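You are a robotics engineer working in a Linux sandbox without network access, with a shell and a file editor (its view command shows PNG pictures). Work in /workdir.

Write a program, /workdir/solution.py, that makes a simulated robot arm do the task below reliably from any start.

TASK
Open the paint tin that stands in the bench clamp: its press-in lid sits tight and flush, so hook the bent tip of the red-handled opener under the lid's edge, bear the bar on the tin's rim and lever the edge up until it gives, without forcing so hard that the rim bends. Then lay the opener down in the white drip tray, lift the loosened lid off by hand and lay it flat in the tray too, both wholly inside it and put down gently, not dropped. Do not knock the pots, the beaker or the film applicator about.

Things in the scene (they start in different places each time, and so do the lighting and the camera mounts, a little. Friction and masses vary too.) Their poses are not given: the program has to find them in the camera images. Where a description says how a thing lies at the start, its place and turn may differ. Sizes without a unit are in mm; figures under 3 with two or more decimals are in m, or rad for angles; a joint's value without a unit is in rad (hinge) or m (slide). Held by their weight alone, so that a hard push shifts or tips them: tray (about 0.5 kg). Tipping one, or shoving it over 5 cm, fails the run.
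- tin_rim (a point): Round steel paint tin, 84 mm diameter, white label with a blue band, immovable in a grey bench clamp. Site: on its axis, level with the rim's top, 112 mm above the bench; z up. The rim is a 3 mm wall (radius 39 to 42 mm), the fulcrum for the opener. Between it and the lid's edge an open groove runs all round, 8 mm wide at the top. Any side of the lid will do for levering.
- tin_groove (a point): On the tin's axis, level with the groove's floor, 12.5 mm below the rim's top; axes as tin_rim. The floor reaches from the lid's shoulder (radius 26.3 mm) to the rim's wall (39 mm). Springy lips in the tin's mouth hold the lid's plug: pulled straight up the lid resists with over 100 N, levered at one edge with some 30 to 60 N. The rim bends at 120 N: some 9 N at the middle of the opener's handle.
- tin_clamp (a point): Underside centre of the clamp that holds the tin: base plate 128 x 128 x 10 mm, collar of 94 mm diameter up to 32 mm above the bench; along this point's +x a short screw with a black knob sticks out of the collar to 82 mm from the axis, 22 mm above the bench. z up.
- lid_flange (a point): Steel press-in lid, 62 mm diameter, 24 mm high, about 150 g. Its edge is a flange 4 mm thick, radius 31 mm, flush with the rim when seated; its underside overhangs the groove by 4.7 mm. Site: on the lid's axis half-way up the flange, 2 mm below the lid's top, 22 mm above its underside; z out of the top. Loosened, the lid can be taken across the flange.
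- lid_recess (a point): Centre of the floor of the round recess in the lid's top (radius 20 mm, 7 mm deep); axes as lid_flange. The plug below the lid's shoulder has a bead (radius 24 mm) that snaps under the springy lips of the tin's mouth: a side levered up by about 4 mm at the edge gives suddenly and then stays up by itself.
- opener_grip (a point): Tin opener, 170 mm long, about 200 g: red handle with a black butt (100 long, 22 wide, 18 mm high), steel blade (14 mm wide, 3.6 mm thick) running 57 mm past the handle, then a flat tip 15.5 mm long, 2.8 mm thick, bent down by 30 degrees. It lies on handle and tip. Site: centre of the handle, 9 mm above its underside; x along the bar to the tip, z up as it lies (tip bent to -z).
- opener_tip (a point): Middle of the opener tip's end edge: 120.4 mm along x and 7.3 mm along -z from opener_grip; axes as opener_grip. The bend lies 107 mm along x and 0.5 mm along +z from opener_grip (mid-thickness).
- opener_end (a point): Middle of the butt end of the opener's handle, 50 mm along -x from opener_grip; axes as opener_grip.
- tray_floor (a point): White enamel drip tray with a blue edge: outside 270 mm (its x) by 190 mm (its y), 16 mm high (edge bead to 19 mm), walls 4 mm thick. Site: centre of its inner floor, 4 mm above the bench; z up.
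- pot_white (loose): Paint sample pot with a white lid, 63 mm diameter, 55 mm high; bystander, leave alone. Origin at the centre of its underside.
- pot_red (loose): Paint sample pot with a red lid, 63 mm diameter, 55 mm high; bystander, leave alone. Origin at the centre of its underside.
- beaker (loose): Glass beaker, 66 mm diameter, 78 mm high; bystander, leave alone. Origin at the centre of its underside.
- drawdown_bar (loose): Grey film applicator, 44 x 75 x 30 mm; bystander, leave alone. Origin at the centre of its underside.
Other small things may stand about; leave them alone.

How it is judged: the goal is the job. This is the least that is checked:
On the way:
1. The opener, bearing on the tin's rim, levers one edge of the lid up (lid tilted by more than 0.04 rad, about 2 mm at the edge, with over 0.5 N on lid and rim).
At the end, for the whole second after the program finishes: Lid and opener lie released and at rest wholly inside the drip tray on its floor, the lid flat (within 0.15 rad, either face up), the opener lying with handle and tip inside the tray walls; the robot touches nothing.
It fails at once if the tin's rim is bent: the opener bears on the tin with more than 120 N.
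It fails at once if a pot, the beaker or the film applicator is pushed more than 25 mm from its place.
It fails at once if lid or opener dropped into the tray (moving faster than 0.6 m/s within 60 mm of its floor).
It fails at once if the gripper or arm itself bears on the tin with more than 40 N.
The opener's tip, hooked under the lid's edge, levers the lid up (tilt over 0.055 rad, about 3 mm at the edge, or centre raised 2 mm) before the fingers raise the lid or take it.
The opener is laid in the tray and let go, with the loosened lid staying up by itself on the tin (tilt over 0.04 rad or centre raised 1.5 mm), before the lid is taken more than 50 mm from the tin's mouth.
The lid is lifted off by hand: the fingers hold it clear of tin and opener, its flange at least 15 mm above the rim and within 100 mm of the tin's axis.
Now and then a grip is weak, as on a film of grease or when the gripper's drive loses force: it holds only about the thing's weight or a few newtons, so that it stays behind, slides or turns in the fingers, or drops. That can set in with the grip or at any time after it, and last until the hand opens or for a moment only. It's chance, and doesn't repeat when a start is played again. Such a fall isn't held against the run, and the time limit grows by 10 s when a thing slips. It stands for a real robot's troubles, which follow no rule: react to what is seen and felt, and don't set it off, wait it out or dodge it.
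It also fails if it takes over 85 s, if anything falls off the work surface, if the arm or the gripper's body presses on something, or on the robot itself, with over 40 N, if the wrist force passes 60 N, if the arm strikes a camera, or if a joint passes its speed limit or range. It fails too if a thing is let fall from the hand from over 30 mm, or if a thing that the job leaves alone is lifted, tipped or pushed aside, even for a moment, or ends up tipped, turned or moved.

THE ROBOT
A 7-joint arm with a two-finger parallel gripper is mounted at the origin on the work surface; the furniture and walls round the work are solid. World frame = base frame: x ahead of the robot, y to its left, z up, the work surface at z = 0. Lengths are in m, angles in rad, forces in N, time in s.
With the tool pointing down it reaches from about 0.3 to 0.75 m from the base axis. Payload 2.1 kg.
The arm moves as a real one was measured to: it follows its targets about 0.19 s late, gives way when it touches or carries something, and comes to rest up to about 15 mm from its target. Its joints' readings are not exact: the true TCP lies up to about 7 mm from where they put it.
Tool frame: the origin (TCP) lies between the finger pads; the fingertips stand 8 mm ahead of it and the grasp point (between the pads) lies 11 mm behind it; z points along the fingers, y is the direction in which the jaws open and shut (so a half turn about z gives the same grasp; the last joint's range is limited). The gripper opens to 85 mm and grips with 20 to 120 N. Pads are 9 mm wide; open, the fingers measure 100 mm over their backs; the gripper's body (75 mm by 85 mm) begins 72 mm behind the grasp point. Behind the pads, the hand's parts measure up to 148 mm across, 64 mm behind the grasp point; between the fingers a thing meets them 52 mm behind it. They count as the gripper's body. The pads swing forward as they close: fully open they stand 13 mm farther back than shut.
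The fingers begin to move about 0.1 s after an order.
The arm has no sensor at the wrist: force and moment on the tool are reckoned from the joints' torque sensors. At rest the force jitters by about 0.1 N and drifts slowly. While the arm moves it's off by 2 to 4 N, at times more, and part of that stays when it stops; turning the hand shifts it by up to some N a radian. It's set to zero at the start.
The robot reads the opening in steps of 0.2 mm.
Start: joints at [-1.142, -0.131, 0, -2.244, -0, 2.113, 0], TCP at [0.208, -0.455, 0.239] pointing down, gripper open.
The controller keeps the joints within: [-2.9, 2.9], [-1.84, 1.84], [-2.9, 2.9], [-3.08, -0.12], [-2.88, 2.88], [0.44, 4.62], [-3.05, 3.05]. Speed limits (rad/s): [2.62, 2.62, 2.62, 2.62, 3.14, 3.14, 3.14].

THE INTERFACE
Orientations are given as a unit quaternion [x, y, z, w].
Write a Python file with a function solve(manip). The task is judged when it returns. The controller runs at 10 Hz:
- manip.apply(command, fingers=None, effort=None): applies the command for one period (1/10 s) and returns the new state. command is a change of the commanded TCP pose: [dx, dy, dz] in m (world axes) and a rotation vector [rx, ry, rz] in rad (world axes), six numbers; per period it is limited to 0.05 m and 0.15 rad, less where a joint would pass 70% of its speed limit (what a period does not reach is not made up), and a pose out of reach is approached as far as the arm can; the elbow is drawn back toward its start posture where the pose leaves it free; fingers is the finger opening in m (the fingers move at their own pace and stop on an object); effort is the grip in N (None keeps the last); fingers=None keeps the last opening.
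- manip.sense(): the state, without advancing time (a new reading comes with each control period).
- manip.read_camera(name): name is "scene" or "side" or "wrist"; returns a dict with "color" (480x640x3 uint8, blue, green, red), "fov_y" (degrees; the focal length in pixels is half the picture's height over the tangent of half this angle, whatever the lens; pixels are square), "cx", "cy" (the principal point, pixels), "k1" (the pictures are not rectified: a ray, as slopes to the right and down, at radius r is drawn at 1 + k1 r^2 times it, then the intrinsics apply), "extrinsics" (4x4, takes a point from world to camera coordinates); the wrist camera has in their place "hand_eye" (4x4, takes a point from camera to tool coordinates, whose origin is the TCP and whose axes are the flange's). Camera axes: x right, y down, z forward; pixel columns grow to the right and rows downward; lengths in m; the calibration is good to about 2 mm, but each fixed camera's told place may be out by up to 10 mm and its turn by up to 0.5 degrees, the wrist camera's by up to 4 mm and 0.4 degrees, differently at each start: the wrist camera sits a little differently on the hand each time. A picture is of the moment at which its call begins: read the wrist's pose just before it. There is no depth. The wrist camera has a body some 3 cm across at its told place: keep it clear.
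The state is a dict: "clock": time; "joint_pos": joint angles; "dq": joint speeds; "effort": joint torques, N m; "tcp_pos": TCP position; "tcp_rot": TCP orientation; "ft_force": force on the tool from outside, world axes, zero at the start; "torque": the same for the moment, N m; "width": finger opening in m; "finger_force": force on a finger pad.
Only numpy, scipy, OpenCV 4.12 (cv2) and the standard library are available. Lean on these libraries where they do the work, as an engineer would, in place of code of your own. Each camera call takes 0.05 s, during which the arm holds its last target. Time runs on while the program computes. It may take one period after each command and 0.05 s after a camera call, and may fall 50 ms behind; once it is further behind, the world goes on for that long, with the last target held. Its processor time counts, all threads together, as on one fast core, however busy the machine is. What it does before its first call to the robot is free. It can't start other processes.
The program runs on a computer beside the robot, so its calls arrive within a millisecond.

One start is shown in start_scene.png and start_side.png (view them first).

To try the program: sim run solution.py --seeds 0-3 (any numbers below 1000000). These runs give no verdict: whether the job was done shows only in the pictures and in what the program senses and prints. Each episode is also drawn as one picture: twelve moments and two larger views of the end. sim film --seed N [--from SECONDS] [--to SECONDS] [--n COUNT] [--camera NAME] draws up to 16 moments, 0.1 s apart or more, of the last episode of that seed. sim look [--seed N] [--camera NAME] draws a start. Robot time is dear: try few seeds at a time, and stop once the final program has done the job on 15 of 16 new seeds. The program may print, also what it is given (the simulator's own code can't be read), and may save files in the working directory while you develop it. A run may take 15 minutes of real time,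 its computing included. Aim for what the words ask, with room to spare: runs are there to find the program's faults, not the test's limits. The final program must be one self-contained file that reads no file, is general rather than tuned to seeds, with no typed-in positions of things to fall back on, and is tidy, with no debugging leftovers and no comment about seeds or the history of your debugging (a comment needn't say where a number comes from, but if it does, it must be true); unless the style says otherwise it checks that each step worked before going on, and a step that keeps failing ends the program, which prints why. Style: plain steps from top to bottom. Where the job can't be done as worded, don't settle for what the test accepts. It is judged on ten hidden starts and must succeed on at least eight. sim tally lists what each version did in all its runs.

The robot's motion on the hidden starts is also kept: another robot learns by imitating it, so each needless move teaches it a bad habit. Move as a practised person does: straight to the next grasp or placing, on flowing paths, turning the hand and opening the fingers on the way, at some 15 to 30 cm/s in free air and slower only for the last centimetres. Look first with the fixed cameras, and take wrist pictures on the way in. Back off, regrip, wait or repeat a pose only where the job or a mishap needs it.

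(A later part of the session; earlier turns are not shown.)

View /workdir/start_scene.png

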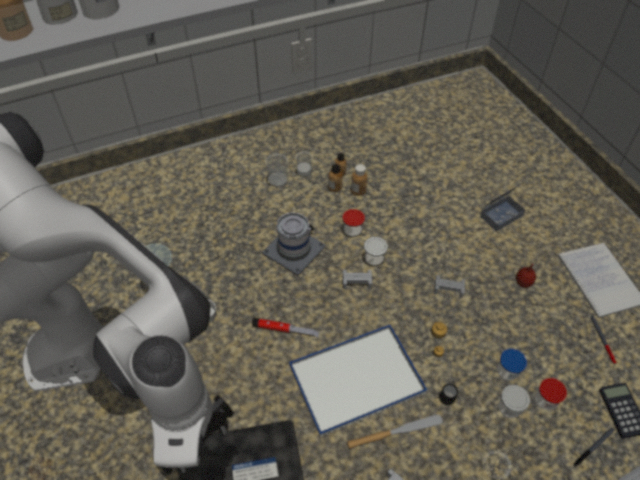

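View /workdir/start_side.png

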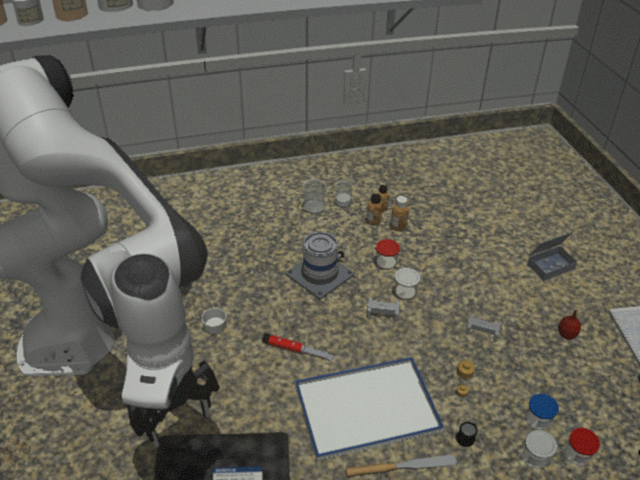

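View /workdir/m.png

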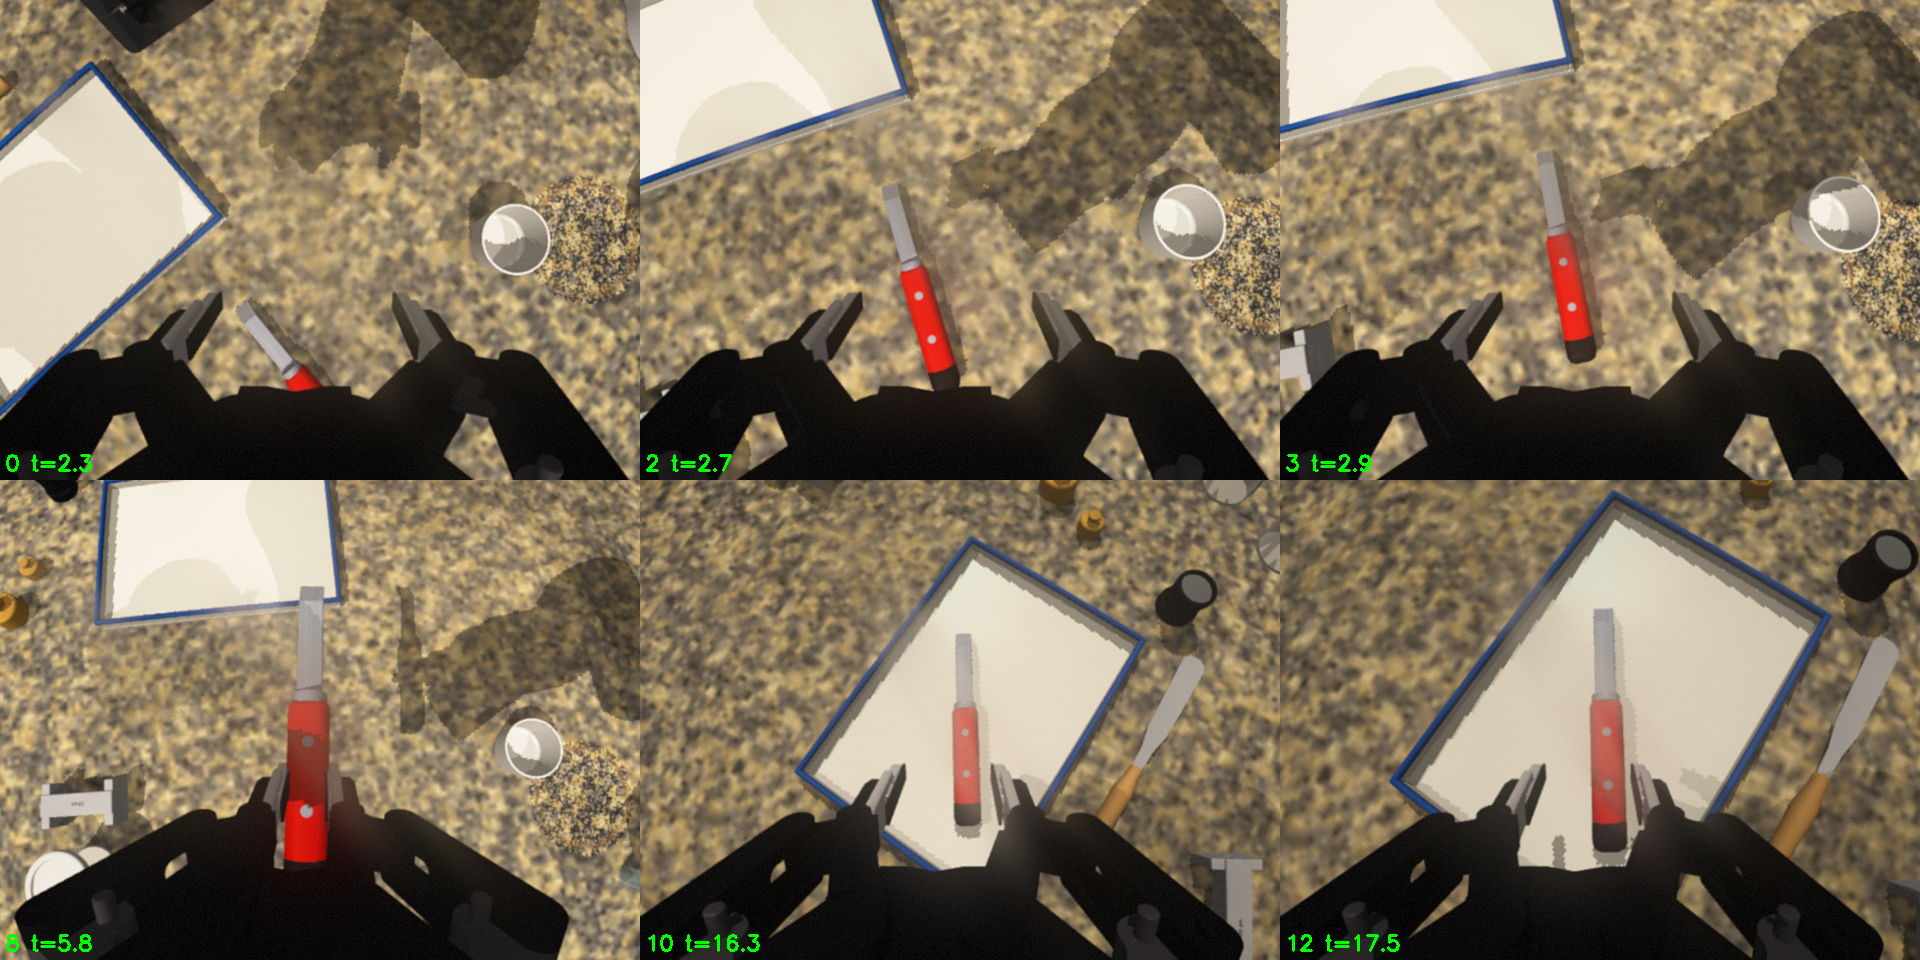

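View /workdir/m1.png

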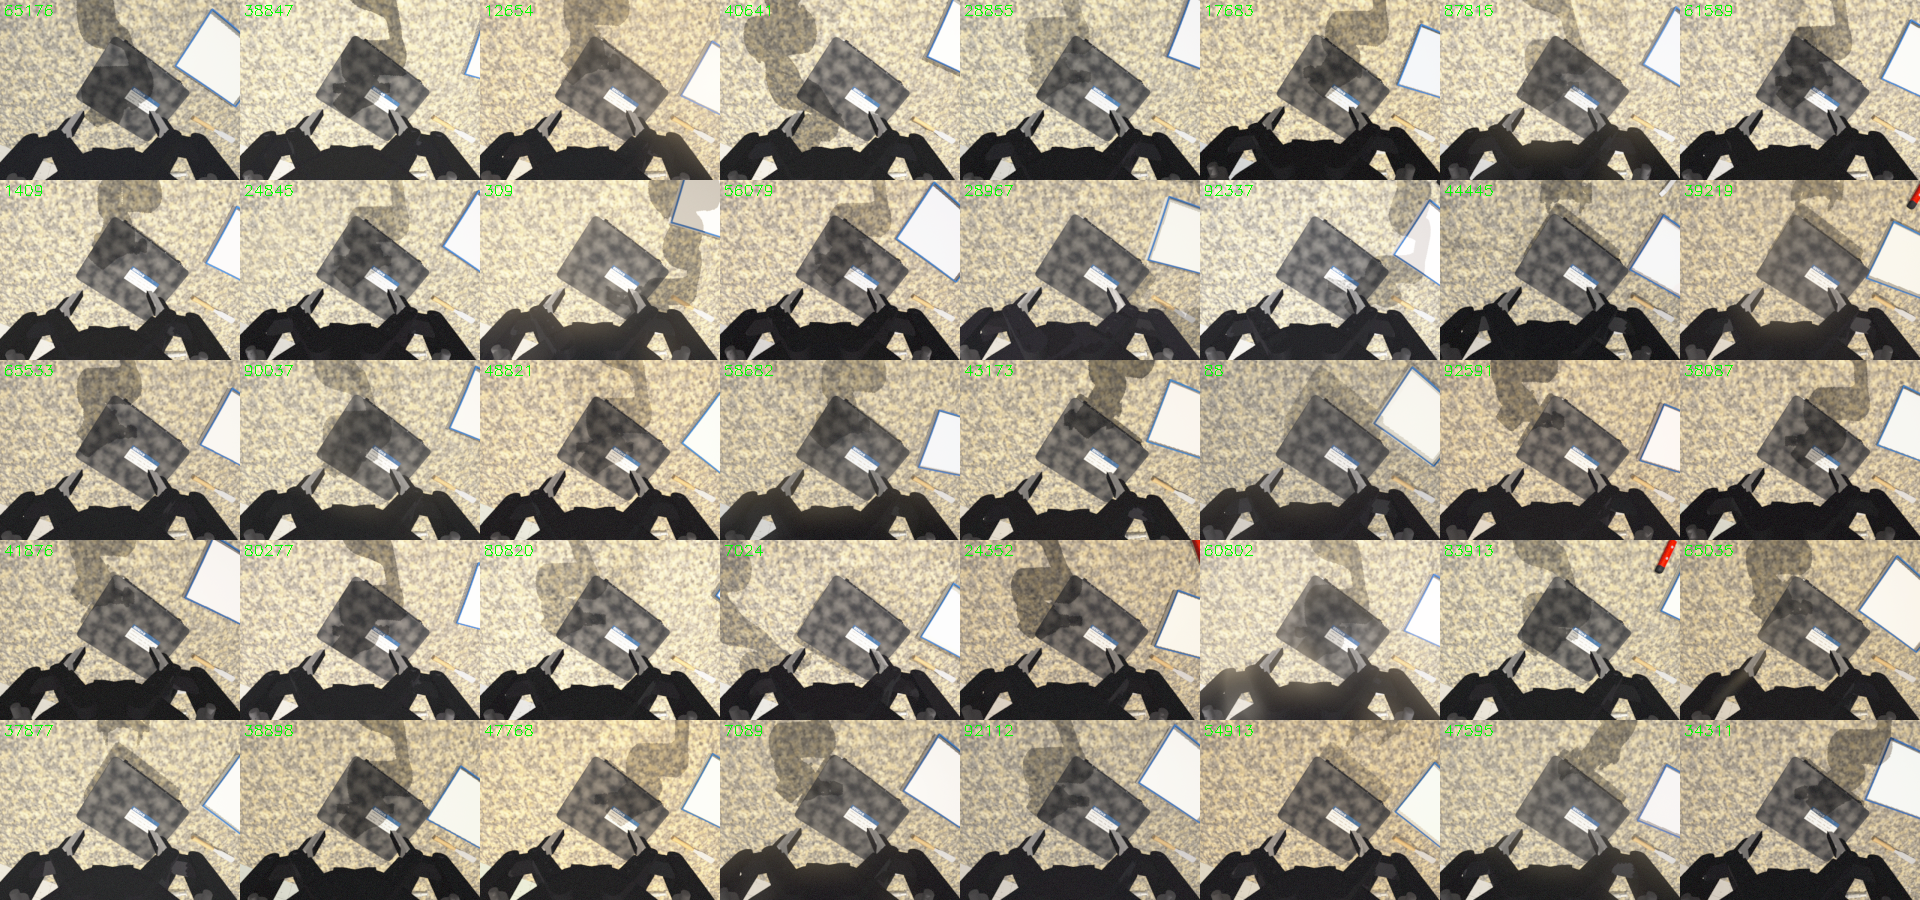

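```bash
cd /workdir && cp solution.py sol_v24.py && cat > ed.py <<'E'
s=open('dev.py').read()
def rep(a,b):
    global s
    assert s.count(a)==1,(s.count(a),a)
    s=s.replace(a,b)
a=s.index('def red_mask'); b=s.index('def rectangle')
s=s[:a]+'''def redness(view):
    _, g, r = cv2.split(cv2.GaussianBlur(view.img.astype(np.float32), (0, 0), 0.6))
    return (r - g) / (r + g + 20)


def red_blobs(view):
    """Red patches, the clearest first."""
    red = redness(view)
    for level in (0.33, 0.24):
        yield from blobs(red > level, 60)


'''+s[b:]
rep("for pixels in blobs(red_mask(view), 60):","for pixels in red_blobs(view):")
a=s.index('    contours, tree = cv2.findContours'); b=s.index('    span = expected[0]')
s=s[:a]+'''    red = redness(view)
    around = cv2.morphologyEx(red, cv2.MORPH_CLOSE, np.ones((19, 19)))  # shade and a smeared lens make it vary
    paleness = np.clip(0.8 - red / np.maximum(around, 0.01), 0, 0.3) * (around > 0.13)
    holes = [np.average(pixels, axis=0, weights=paleness[pixels[:, 1], pixels[:, 0]])
             for pixels in blobs(paleness > 0.05, 18)
             if np.ptp(pixels, axis=0).max() < 19 and len(pixels) > 0.55 * (np.ptp(pixels, axis=0).max() + 1) ** 2]
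'''+s[b:]
rep('''    corners = []
''','''    grey -= cv2.blur(cv2.erode(grey, np.ones((21, 21))), (5, 5)) * HAZE
    corners = []
''')
open('dev.py','w').write(s.replace('TRIES = 4','TRIES = 4\nHAZE = 0'))
E
python3 ed.py; grep -v '#D' dev.py > new.py; cat > hz.py <<'E'
import sol_v24 as old
exec(open('new.py').read()); exec(open('off.py').read())
rng=np.random.default_rng(1)
Y,X=np.mgrid[:480,:640]
def haze(c,at,a,sig=90):
    if a==0: return c
    im=c['color'].astype(np.float32); bl=cv2.resize(cv2.GaussianBlur(cv2.resize(im,(80,60),interpolation=cv2.INTER_AREA),(0,0),5),(640,480))
    w=(a*np.exp(-((X-at[0])**2+(Y-at[1])**2)/2/sig**2))[...,None]
    return dict(c,color=np.clip(im*(1-w)+bl*w*1.1+rng.normal(0,1.5,im.shape)*w,0,255).astype(np.uint8))
KEYS=['s','r','q','43954','o','927','m','32153','54769','48086','68862','12759','p','n']
E
cat > q16.py <<'E'
exec(open('hz.py').read())
E={a:[] for a in (0,.4,.6)}; O={a:0 for a in E}; tm=[]
for k in KEYS:
    log,pics=load(k); W=[p for p in pics if p[0]=='wrist']; ref=None; out=[]
    for p in W:
        if not .016<p[1]['width']<.018: ref=None; continue
        v=wv(p[1],p[2])[1]; ex=np.array([[308,262],[306,331.]])
        t=time.process_time(); r=find_rivets(v,ex); tm.append(time.process_time()-t)
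        if r is None: out.append(None); continue
        if ref is None: ref=r
        out.append(round(float(np.abs(r-ref).max()),1))
        o=old.find_rivets(v,ex)
        if o is not None: E[0].append(np.abs(o-r).max())
        if k!='s':
          for a in (.4,.6):
            h=wv(p[1],haze(p[2],(310+rng.normal()*40,280+rng.normal()*40),a))[1]; x=find_rivets(h,ex); E[a].append(99 if x is None else np.abs(x-r).max()); O[a]+=old.find_rivets(h,ex) is None
    print(k,out)
for a in E: print(a,len(E[a]),np.percentile(E[a],[50,90,97,100]),'lost',np.sum(np.array(E[a])>5),'old lost',O[a])
print(np.mean(tm),max(tm))
E
OMP_NUM_THREADS=1 timeout 900 python3 q16.py
```

```text
s [0.0, 0.1, 0.2, 0.1, 0.0]
r [0.0, 0.1, 0.1, 0.1, 0.4, 0.3, 0.4, 0.4]
q [0.0, 0.1, 0.1, 0.1, 0.4, 0.4, 0.4, 0.5, 0.2, 0.5, 0.5, 0.5, 0.5, 0.0, 0.1]
43954 [0.0, 0.1, 0.1, 0.1, 0.4, 0.4, 0.4, 0.5, 0.6, 0.5, 0.5]
o [0.0, 0.1, 0.2, 0.1, 0.2, 0.2, 0.2, 0.5, 0.5, 0.4, 0.4, 0.0, 0.1]
927 [0.0, 0.1, 0.1, 0.0, 0.2, 0.2, 0.0, 0.2, 0.0, 0.1, 0.1, 0.1, 0.3, 0.3, 0.1, 0.1]
m [0.0, 0.1, 0.0, 0.1, 2.3, 0.0, 0.1, 0.1, 0.1, 0.4, 0.4, 0.4, 0.4, 0.4, 0.6, 0.6, 0.6, 0.5]
32153 [0.0, 0.1, 0.1, 0.1, 0.4, 0.5, 0.2, 0.2, 0.2, 0.2, 0.2]
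54769 [0.0, 0.1, 0.1, 0.1, 0.3, 0.3]
48086 [0.0, 0.2, 0.2, 0.2, 0.4, 0.5, 0.5, 0.2, 0.1]
68862 [0.0, 0.0, 0.0, 0.1, 0.3, 0.3, 0.4, 0.4]
12759 [0.0, 0.1, 0.1, 0.1, 0.4, 0.3, 0.4, 0.4]
p [0.0, 0.1, 0.1, 0.0, 0.2, 0.2, 0.3, 0.0, 0.1, 0.0, 0.1, 0.2, 0.3, 0.1, 0.1, 0.1, 0.0, 0.1]
n [0.0, 0.1, 0.1, 0.1, 0.3, 0.3, 0.0, 0.0, 0.1, 0.1, 0.3, 0.3, 0.3, 0.1, 0.3, 0.0, 0.1, 0.0, 2.2, 0.0, 0.1, 0.1, 0.1, 0.3, 0.3, 0.1, 0.2, 0.3, 0.1, 0.1]
0 174 [0.03 0.06 0.26 1.01] lost 0 old lost 0
0.4 171 [0.03 0.06 0.07 0.1 ] lost 0 old lost 4
0.6 171 [0.05 0.08 0.1  0.13] lost 0 old lost 14
0.0047316088068182355 0.010355048000000033
```

```bash
cd /workdir && cat > q17.py <<'E'
exec(open('hz.py').read())
import collections
R=collections.defaultdict(list)
def mount_raw(view,hz):
    global HAZE; HAZE=hz
    src=open('new.py').read(); a=src.index('def mount_error'); b=src.index('def spot_circles')
    g=dict(globals()); exec(src[a:b].replace('return fit.x if np.abs(fit.fun).max() < 1.2 and np.abs(fit.x).max() < 0.007 else None','return fit.x*1000,np.abs(fit.fun).max()'),g); return g['mount_error'](view)
TIN={'r':[601.2,76.8],'q':[616,284.2],'43954':[600.2,255.6],'o':[669.4,134.2],'927':[548,234.3],'m':[665.6,116.3],'32153':[668.4,148.3],'54769':[620.3,220.6],'48086':[606.6,261.7],'68862':[638.9,246.4]}
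log,pics=load('s'); print('301',[mount_raw(wv(p[1],p[2])[1],h) for p in [p for p in pics if p[0]=='wrist'][:3] for h in (0,1)])
for k,tin in TIN.items():
    log,pics=load(k); W=[p for p in pics if p[0]=='wrist']; tin=np.r_[tin,112]/1000; h=azimuth(tin)+LEVER_SIDE
    m0,_=mount_raw(wv(W[0][1],W[0][2])[1],0); m=m0/1000
    for hz in (0,1):
        x,res=mount_raw(wv(W[0][1],W[0][2])[1],hz); R['mount clean',hz].append((np.abs(x-m0).max(),res))
        for i in range(4):
            x,res=mount_raw(wv(W[0][1],haze(W[0][2],(rng.uniform(150,470),rng.uniform(220,380)),.5))[1],hz); R['mount',hz].append((np.abs(x-m0).max(),res))
    for p in W[1:]:
        s=p[1]; Q=Rot.from_quat(s['tcp_rot']).as_matrix(); pitch=np.degrees(np.arcsin(Q[2,0])); v=wv(s,p[2],m)[0]
        near=np.hypot(*(s['tcp_pos']-tin)[:2]); held=.016<s['width']<.018
        def test(name,f,at):
            r=f(v)
            if r is None: return
            for a in (.4,.6):
                x=f(wv(s,haze(p[2],at+rng.normal(0,30,2),a),m)[0]); R[name,a].append((99 if x is None else np.abs(np.array(x)-r).max()*1000,0))
        if held and near<.17 and abs(wrap(azimuth(-Q[:,0])-h))<.3:
            if pitch>12: test('tin',lambda v:locate_tin(v,tin+[.004,-.007,0],.03),v.project(tin))
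            elif .13<s['tcp_pos'][2]<.14 and pitch<-20: test('lift',lambda v:lid_lift(v,tin,h),v.project(tin))
        elif .028<s['width']<.032 and near<.06:
            test('lid',lambda v:locate_lid(v,tin+[0,0,.005],.025),v.project(tin))
            R['score',0].append((spot_circles(wv(s,haze(p[2],v.project(tin),.6),m)[0],tin+[0,0,.005],(RECESS_R,FLANGE_R),.025)[1],0))
        elif s['width']>.04 and s['clock']<5:
            g=find_opener(v)
            if g is not None: test('lying',lambda v:(lambda r:r and r.origin)(locate_lying(v,g)),v.project(g.origin))
    s=W[-1][1]; v=wv(s,W[-1][2],m)[0]; g=at_height(s['tcp_pos']+.025*along(azimuth(-Rot.from_quat(s['tcp_rot']).as_matrix()[:,0])-np.pi/2),.028); p=W[-1]
    if s['width']<.03: test('laid',lambda v:locate_lid(v,g,.025,True),v.project(g))
    i=next(i for i,p in enumerate(W) if p[1]['width']<0.02); pit=-LEAN if abs(Rot.from_quat(W[i][1]['tcp_rot']).as_matrix()[2,0])>.3 else -SMALL_LEAN
    B=hand_rot(0,pit).T; o=-B@GRIP; V=[wv(p[1],p[2],m)[1] for p in W[i+1:i+4]]; H=Hold(o,B,find_rivets(V[-1],V[-1].project(o+RIVETS@B.T))); t0=in_hand(locate_held(V,H),TIP)
    for a in (.4,.6):
        V=[wv(p[1],haze(p[2],(310,110),a),m)[1] for p in W[i+1:i+4]]; R['held',a].append((np.abs(in_hand(locate_held(V,H),TIP)-t0).max()*1000,0))
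for k,x in sorted(R.items(),key=str): x=np.array(x); print(k,len(x),np.percentile(x[:,0],[0,50,90,100]),'lost',np.sum(x[:,0]==99),np.percentile(x[:,1],[50,90,100]) if x[:,1].any() else '')
bad=n=0
for f in sorted(glob.glob('d/fix_*.pkl')):
    d=pickle.load(open(f,'rb')); V=[fv(d[k]) for k in ('side','scene')]; ref=survey(V); o=old.survey(V)
    if np.linalg.norm(ref[2].origin-o[2].origin)>.003 or abs(wrap(ref[2].heading-o[2].heading))>.06: print(f,'differs')
    for j,(pt,which) in enumerate((pt,w) for pt in (ref[0],ref[1].centre,ref[2].origin) for w in (0,1)):
        U=[fv(haze(d[k],V[i].project(pt)+rng.normal(0,25,2),.5 if i==which else 0,70)) for i,k in enumerate(('side','scene'))]; n+=1
        try:
            r=survey(U); e=[np.linalg.norm(r[0]-ref[0]),np.linalg.norm(r[1].centre-ref[1].centre),np.linalg.norm(r[2].origin-ref[2].origin),abs(wrap(r[2].heading-ref[2].heading))/10]
            if max(e)>.022: print(f,j,np.array(e)*1000); bad+=1
        except Failed as x: print(f,j,x); bad+=1
print(bad,n)
E
OMP_NUM_THREADS=1 timeout 1500 python3 q17.py
```

```text
301 [(array([-3.21, -0.14, -0.65]), 2.5260015866887215), (array([-1.75, -0.28, -1.6 ]), 0.026338210672292917), (array([-2.86, -0.29, -1.27]), 1.3585227887560904), (array([-2.25, -0.36, -1.71]), 0.14185231369117446), (array([-3.08,  0.  , -0.17]), 2.693519166057513), (array([-1.99, -0.28, -1.53]), 0.47475377801555396)]
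('held', 0.4) 10 [0.   0.   0.12 0.18] lost 0 
('held', 0.6) 10 [0.   0.   0.18 0.18] lost 0 
('laid', 0.4) 7 [0.   0.2  0.36 0.6 ] lost 0 
('laid', 0.6) 7 [0.   0.2  0.48 0.6 ] lost 0 
('lid', 0.4) 23 [0.  0.2 0.2 1.2] lost 0 
('lid', 0.6) 23 [ 0.    0.2  79.44 99.  ] lost 3 
('lift', 0.4) 10 [0.15 0.37 0.78 0.87] lost 0 
('lift', 0.6) 10 [0.24 0.52 1.36 1.54] lost 0 
('lying', 0.4) 19 [0.03 0.14 0.29 0.49] lost 0 
('lying', 0.6) 19 [0.02 0.14 0.3  0.55] lost 0 
('mount clean', 0) 10 [0. 0. 0. 0.] lost 0 [0.52 0.68 1.1 ]
('mount clean', 1) 10 [0.   0.   0.1  0.27] lost 0 [0.49 0.68 1.1 ]
('mount', 0) 40 [0.   0.52 1.55 2.7 ] lost 0 [0.7  2.5  4.02]
('mount', 1) 40 [ 0.    0.36 24.84 28.56] lost 0 [ 0.54  2.48 10.59]
('score', 0) 23 [0.25 0.43 0.56 0.61] lost 0 
('tin', 0.4) 27 [0.02 0.11 0.33 0.39] lost 0 
('tin', 0.6) 27 [0.02 0.2  0.51 0.59] lost 0 
d/fix_47768.pkl 0 [572.49   0.18   0.27   0.28]
d/fix_92591.pkl 1 the fixed cameras do not show the tin
2 240
```

```bash
cd /workdir && cat > q18.py <<'E'
exec(open('hz.py').read())
src=open('new.py').read(); a=src.index('def mount_error'); b=src.index('def spot_circles')
def variant(k,hz):
    g=dict(globals(),HAZE=hz); exec(src[a:b].replace('(21, 21)','(%d, %d)'%(k,k)).replace('return fit.x if np.abs(fit.fun).max() < 1.2 and np.abs(fit.x).max() < 0.007 else None','return fit.x*1000,np.abs(fit.fun).max()'),g); return g['mount_error']
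F={(k,hz):variant(k,hz) for k,hz in ((21,0),(21,1),(31,1),(41,1),(21,.7))}; R={k:[] for k in F}
for k in KEYS[1:]:
    log,pics=load(k); p=[p for p in pics if p[0]=='wrist'][0]; m0=F[21,0](wv(p[1],p[2])[1])[0]
    for i in range(12):
        v=wv(p[1],haze(p[2],(rng.uniform(150,470),rng.uniform(220,380)),rng.uniform(0,.55)))[1]
        for n,f in F.items(): x,r=f(v); R[n].append((np.abs(x-m0).max(),r,np.abs(x).max()))
log,pics=load('s'); P=[p for p in pics if p[0]=='wrist'][:3]
for n,x in R.items():
    x=np.array(x)
    for t in (1.2,2,3):
        ok=(x[:,1]<t)&(x[:,2]<7); print(n,t,'ok %.2f'%ok.mean(),np.percentile(x[ok,0],[50,90,100]),end=' | ')
    print([round(F[n](wv(p[1],p[2])[1])[1],1) for p in P])
# scores where there is no lid
log,pics=load('32153'); W=[p for p in pics if p[0]=='wrist']; v=wv(W[15][1],W[15][2])[0]
print([round(spot_circles(v,np.array([.6684+dx,.1483+dy,.024]),r,.025)[1],2) for dx,dy in ((-.12,0),(-.1,.1),(-.15,-.05)) for r in ((RECESS_R,FLANGE_R),(BEAD_R,))])
log,pics=load('o'); W=[p for p in pics if p[0]=='wrist' and 31<p[1]['clock']<35]; print(len(W))
E
OMP_NUM_THREADS=1 timeout 1500 python3 q18.py
```

```text
(21, 0) 1.2 ok 0.92 [0.08 0.45 1.07] | (21, 0) 2 ok 0.98 [0.12 0.54 1.3 ] | (21, 0) 3 ok 0.99 [0.15 0.64 1.3 ] | [2.5, 1.4, 2.7]
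(21, 1) 1.2 ok 0.94 [0.08 0.49 1.  ] | (21, 1) 2 ok 0.97 [0.08 0.5  1.  ] | (21, 1) 3 ok 0.97 [0.08 0.5  1.  ] | [0.0, 0.1, 0.5]
(31, 1) 1.2 ok 0.96 [0.08 0.51 1.05] | (31, 1) 2 ok 1.00 [0.08 0.51 1.05] | (31, 1) 3 ok 1.00 [0.08 0.51 1.05] | [0.4, 0.5, 0.0]
(41, 1) 1.2 ok 0.96 [0.22 0.97 2.43] | (41, 1) 2 ok 1.00 [0.23 0.98 2.43] | (41, 1) 3 ok 1.00 [0.23 0.98 2.43] | [0.0, 0.0, 0.6]
(21, 0.7) 1.2 ok 0.96 [0.12 0.74 2.38] | (21, 0.7) 2 ok 1.00 [0.16 0.86 2.38] | (21, 0.7) 3 ok 1.00 [0.16 0.86 2.38] | [0.0, 0.5, 0.5]
[0.22, 0.26, 0.15, 0.19, 0.17, 0.24]
0
```

```bash
cd /workdir && python3 - <<'E'
s=open('dev.py').read()
s=s.replace('\nHAZE = 0','').replace("np.ones((21, 21))), (5, 5)) * HAZE","np.ones((31, 31))), (5, 5))  # the haze of a smeared lens").replace("np.abs(fit.fun).max() < 1.2 and","np.abs(fit.fun).max() < 2.0 and")
open('dev.py','w').write(s)
E
grep -v '#D' dev.py > solution.py; awk 'length>120{print FNR}' solution.py; grep -nE 'HAZE|trace|seed|red_mask|debug' solution.py; sed -n '/^def find_rivets/,/^def locate_lying/p;/^def mount_error/,/^def spot_circles/p' solution.py; sim run solution.py --seeds 301,400-404 | grep -v drawn; python3 ends.py 301 400 401 402 403 404
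```

View /workdir/m.png

```text
def find_rivets(view, expected):
    """Pixels of the handle's two rivets: the pair of holes in the red that is most like the expected one."""
    red = redness(view)
    around = cv2.morphologyEx(red, cv2.MORPH_CLOSE, np.ones((19, 19)))  # shade and a smeared lens make it vary
    paleness = np.clip(0.8 - red / np.maximum(around, 0.01), 0, 0.3) * (around > 0.13)
    holes = [np.average(pixels, axis=0, weights=paleness[pixels[:, 1], pixels[:, 0]])
             for pixels in blobs(paleness > 0.05, 18)
             if np.ptp(pixels, axis=0).max() < 19 and len(pixels) > 0.55 * (np.ptp(pixels, axis=0).max() + 1) ** 2]
    span = expected[0] - expected[1]
    pairs = [np.array([a, b]) for a in holes for b in holes
             if np.linalg.norm(a - b - span) < 0.45 * np.linalg.norm(span)]
    return min(pairs, key=lambda pair: np.linalg.norm(pair - expected), default=None)


def locate_lying(view, guess):
def mount_error(view):
    """The wrist camera's shift from its told place, from the corners of the fully open black pads."""
    model = np.array([[-0.0045, 0.0427, -0.006], [-0.0045, -0.0427, -0.006]])
    grey = cv2.GaussianBlur(view.img.max(2).astype(np.float32), (0, 0), 0.7)
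    grey -= cv2.blur(cv2.erode(grey, np.ones((31, 31))), (5, 5))  # the haze of a smeared lens
    corners = []
    for (x, y), side in zip(np.round(view.project(model)).astype(int), (1, -1)):
        window = grey[y - 16:y + 30, x - 22:x + 23]
        pad = max(blobs(window < window.min() + 16, 1), key=len) + [x - 22, y - 16]
        corners.append([np.sort(side * pad[:, 0])[-4:].mean() * side, np.sort(pad[:, 1])[:3].mean()])
    fit = least_squares(lambda d: (view.project(model - d) - corners).ravel(), np.zeros(3), method="lm")
    return fit.x if np.abs(fit.fun).max() < 2.0 and np.abs(fit.x).max() < 0.007 else None


def spot_circles(view, guess, radii, reach):
seed 301: ran (33.55 s)
  peaks (forces smoothed over 0.04 s; joint_speed as a share of its limit): {'wrist_N': 11.42, 'joint_speed': 0.51}
  printed:
    done: opener and lid lie in the tray
seed 400: ran (30.45 s)
  peaks (forces smoothed over 0.04 s; joint_speed as a share of its limit): {'wrist_N': 12.89, 'joint_speed': 0.55}
  printed:
    done: opener and lid lie in the tray
seed 401: ran (36.2 s)
  peaks (forces smoothed over 0.04 s; joint_speed as a share of its limit): {'wrist_N': 13.91, 'joint_speed': 0.57}
  printed:
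    the lid slipped: it left the fingers
    done: opener and lid lie in the tray
seed 402: ran (31.35 s)
  peaks (forces smoothed over 0.04 s; joint_speed as a share of its limit): {'wrist_N': 14.29, 'joint_speed': 0.67}
  printed:
    done: opener and lid lie in the tray
seed 403: ran (34.9 s)
  peaks (forces smoothed over 0.04 s; joint_speed as a share of its limit): {'wrist_N': 12.52, 'joint_speed': 0.5}
  printed:
    done: opener and lid lie in the tray
seed 404: ran (29.55 s)
  peaks (forces smoothed over 0.04 s; joint_speed as a share of its limit): {'wrist_N': 11.98, 'joint_speed': 0.38}
  printed:
    done: opener and lid lie in the tray
6 run
```

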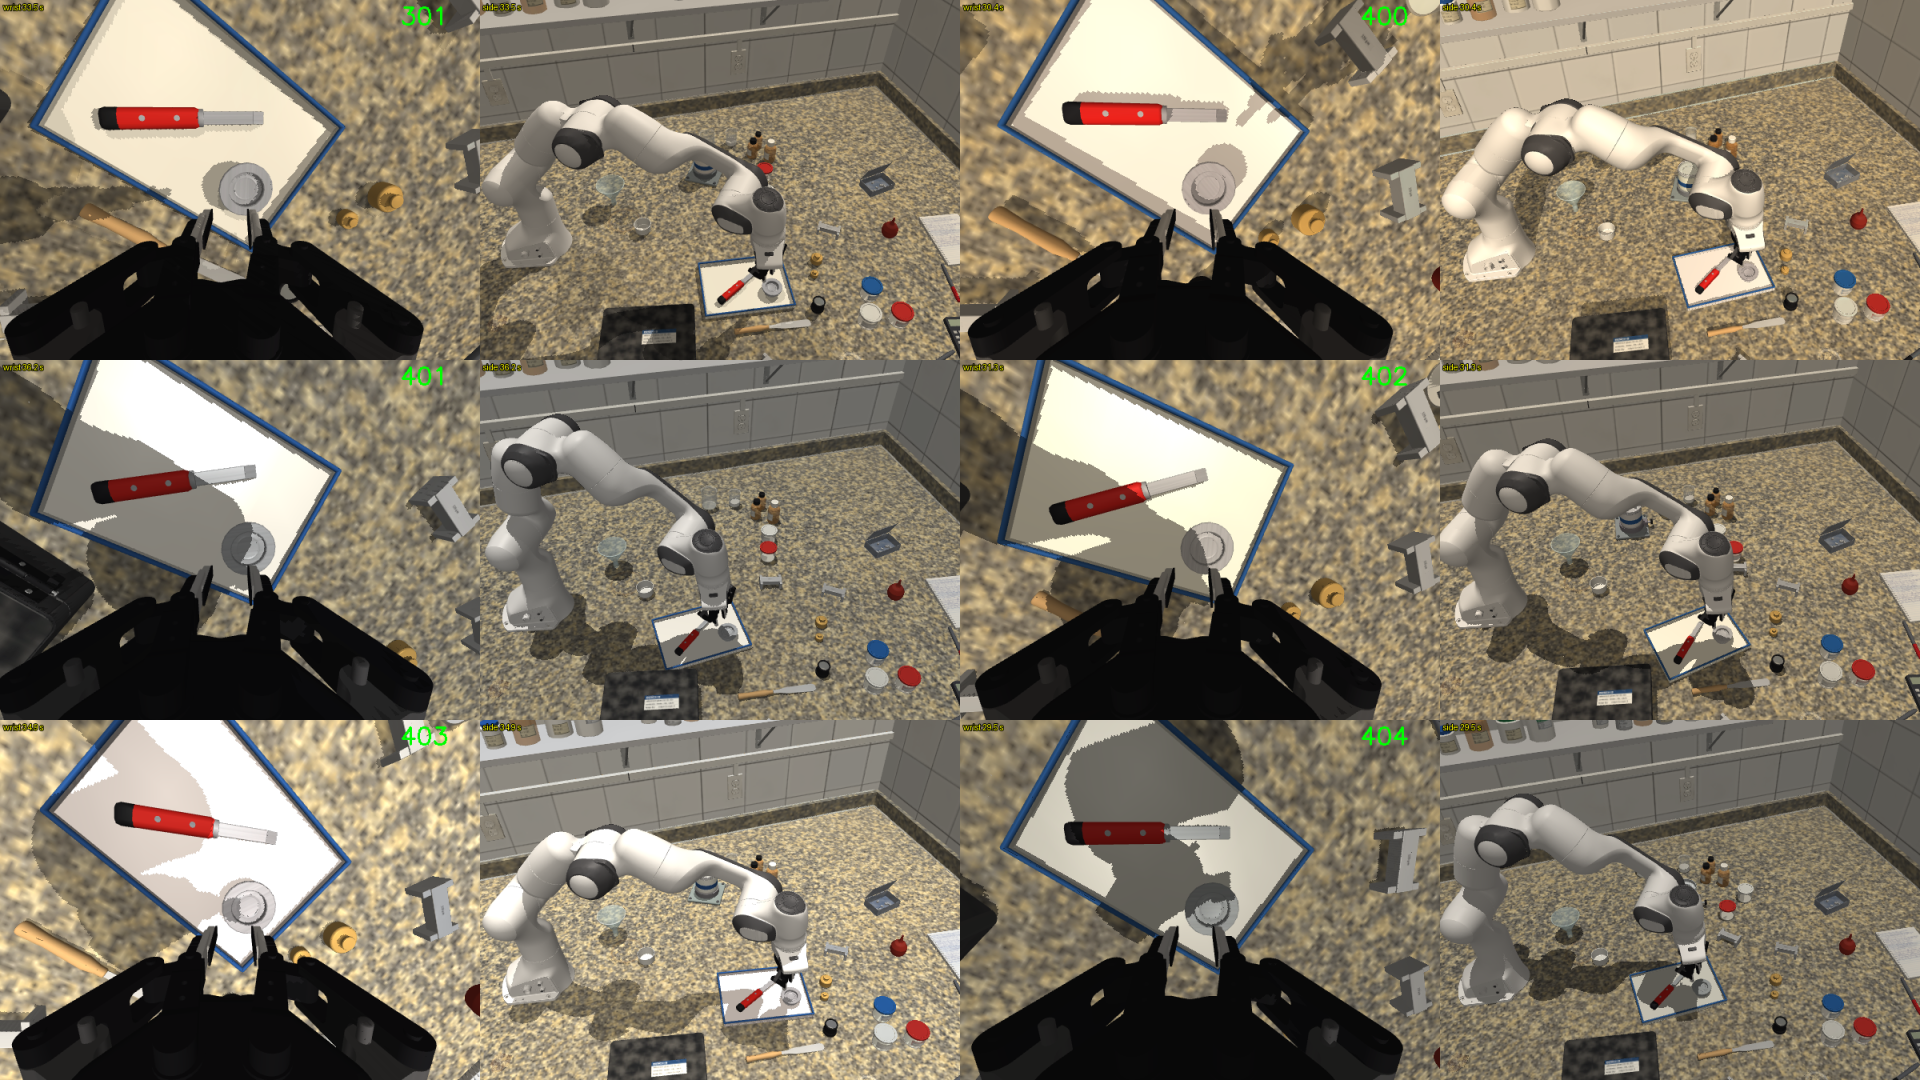

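```bash
cd /workdir && sim film --seed 401 --from 22 --to 31 --n 12 --camera wrist | tee f.txt; cp $(sed 's/picture: //' f.txt) m1.png; sim run solution.py --seeds 405-410 | grep -v drawn; python3 ends.py 405 406 407 408 409 410
```

View /workdir/m1.png

View /workdir/m.png

```text
picture: /workdir/pics/part_8_401.png
seed 405: ran (32.75 s)
  peaks (forces smoothed over 0.04 s; joint_speed as a share of its limit): {'wrist_N': 13.08, 'joint_speed': 0.5}
  printed:
    done: opener and lid lie in the tray
seed 406: ran (31.3 s)
  peaks (forces smoothed over 0.04 s; joint_speed as a share of its limit): {'wrist_N': 11.49, 'joint_speed': 0.49}
  printed:
    done: opener and lid lie in the tray
seed 407: ran (29.95 s)
  peaks (forces smoothed over 0.04 s; joint_speed as a share of its limit): {'wrist_N': 12.15, 'joint_speed': 0.51}
  printed:
    done: opener and lid lie in the tray
seed 408: ran (29.15 s)
  peaks (forces smoothed over 0.04 s; joint_speed as a share of its limit): {'wrist_N': 13.99, 'joint_speed': 0.36}
  printed:
    done: opener and lid lie in the tray
seed 409: ran (29.95 s)
  peaks (forces smoothed over 0.04 s; joint_speed as a share of its limit): {'wrist_N': 14.37, 'joint_speed': 0.28}
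  printed:
    done: opener and lid lie in the tray
seed 410: ran (34.05 s)
  peaks (forces smoothed over 0.04 s; joint_speed as a share of its limit): {'wrist_N': 10.99, 'joint_speed': 0.51}
  printed:
    done: opener and lid lie in the tray
6 run
```

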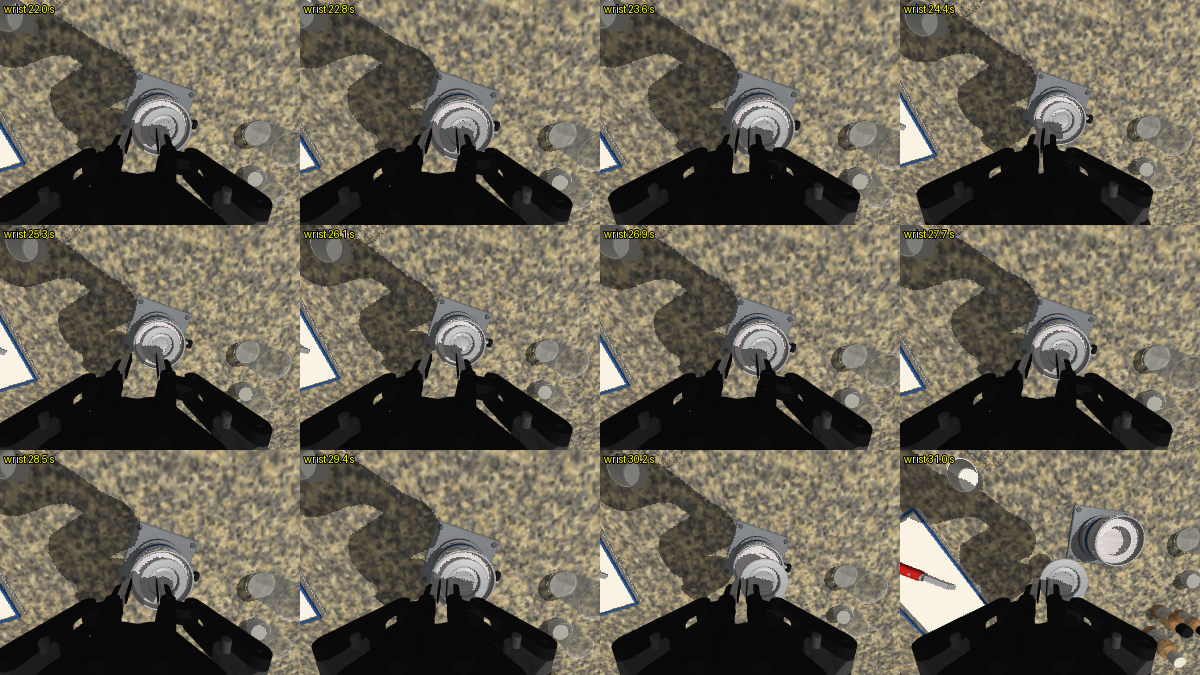

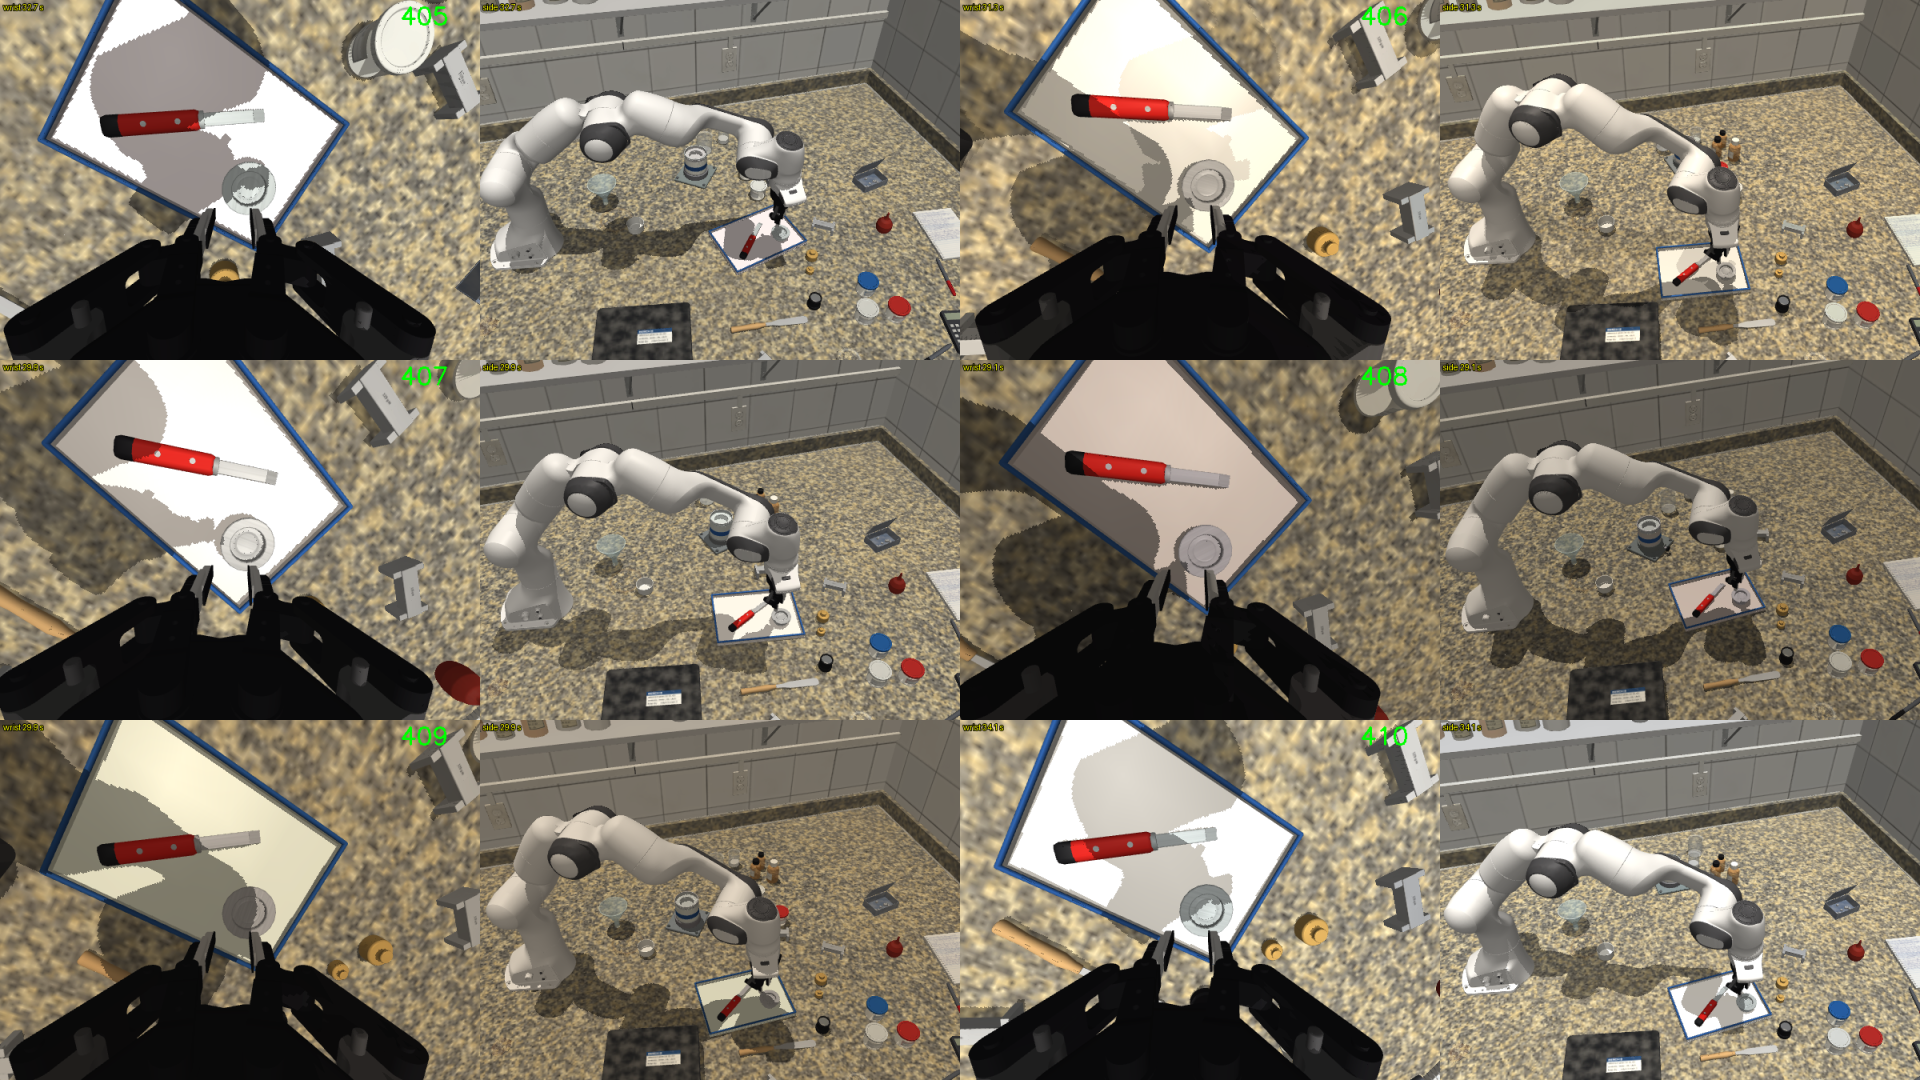

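```bash
cd /workdir && sim run solution.py --seeds 411-415 | grep -v drawn; python3 ends.py 411 412 413 414 415; sim tally | tail -8; grep -nE '^(import|from)|open\(' solution.py | grep -v 'arm.open\|self.open\|def open'
```

View /workdir/m.png

```text
seed 411: ran (32.55 s)
  peaks (forces smoothed over 0.04 s; joint_speed as a share of its limit): {'wrist_N': 12.26, 'joint_speed': 0.45}
  printed:
    done: opener and lid lie in the tray
seed 412: ran (50.35 s)
  peaks (forces smoothed over 0.04 s; joint_speed as a share of its limit): {'wrist_N': 11.64, 'joint_speed': 0.48}
  printed:
    the opener slipped: it moved in the fingers
    the opener slipped: it left the fingers
    done: opener and lid lie in the tray
seed 413: ran (32.15 s)
  peaks (forces smoothed over 0.04 s; joint_speed as a share of its limit): {'wrist_N': 12.73, 'joint_speed': 0.51}
  printed:
    done: opener and lid lie in the tray
seed 414: ran (30.8 s)
  peaks (forces smoothed over 0.04 s; joint_speed as a share of its limit): {'wrist_N': 11.77, 'joint_speed': 0.57}
  printed:
    done: opener and lid lie in the tray
seed 415: ran (31.3 s)
  peaks (forces smoothed over 0.04 s; joint_speed as a share of its limit): {'wrist_N': 12.53, 'joint_speed': 0.44}
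  printed:
    done: opener and lid lie in the tray
5 run
version 18, try.py: 2 runs, on seeds 6-7; peak wrist force 15 N, highest fall 44 mm, largest shift of a thing to be left alone 0 mm
version 19, solution.py: 4 runs, on seeds 100-103; peak wrist force 18 N, highest fall 0 mm, largest shift of a thing to be left alone 0 mm
version 20, try.py: 1 runs, on seeds 100; peak wrist force 12 N, highest fall 0 mm, largest shift of a thing to be left alone 0 mm
version 21, try.py: 3 runs, on seeds 100,104-105; peak wrist force 14 N, highest fall 1 mm, largest shift of a thing to be left alone 0 mm
version 22, solution.py: 16 runs, on seeds 200-215; peak wrist force 15 N, highest fall 0 mm, largest shift of a thing to be left alone 0 mm
version 23, solution.py: 6 runs, on seeds 215,300-304; peak wrist force 15 N, highest fall 0 mm, largest shift of a thing to be left alone 0 mm
version 24, try.py: 1 runs, on seeds 301; peak wrist force 12 N, highest fall 0 mm, largest shift of a thing to be left alone 0 mm
version 25, solution.py as it stands: 17 runs, on seeds 301,400-415; peak wrist force 14 N, highest fall 0 mm, largest shift of a thing to be left alone 0 mm
7:from collections import deque, namedtuple
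9:import cv2
10:import numpy as np
11:from scipy.ndimage import gaussian_filter1d
12:from scipy.optimize import least_squares
13:from scipy.spatial.transform import Rotation as Rot
```

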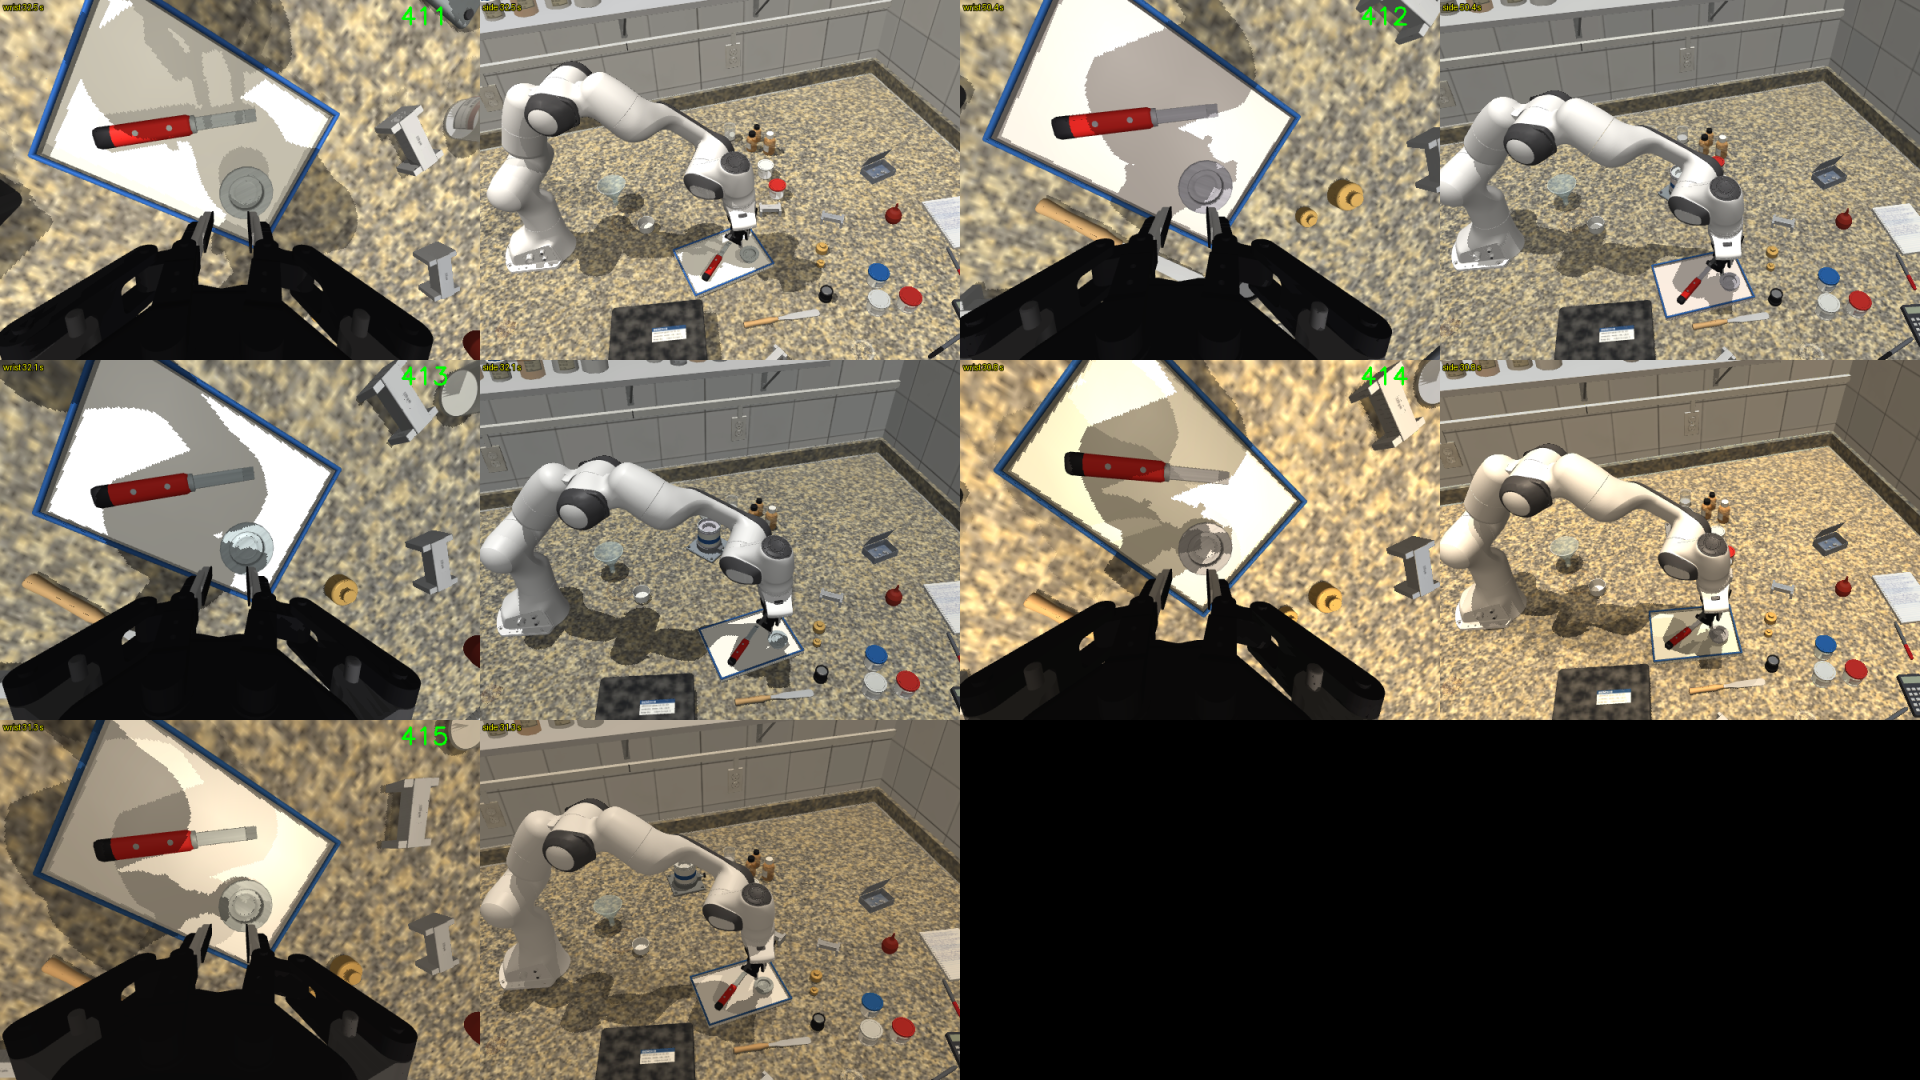

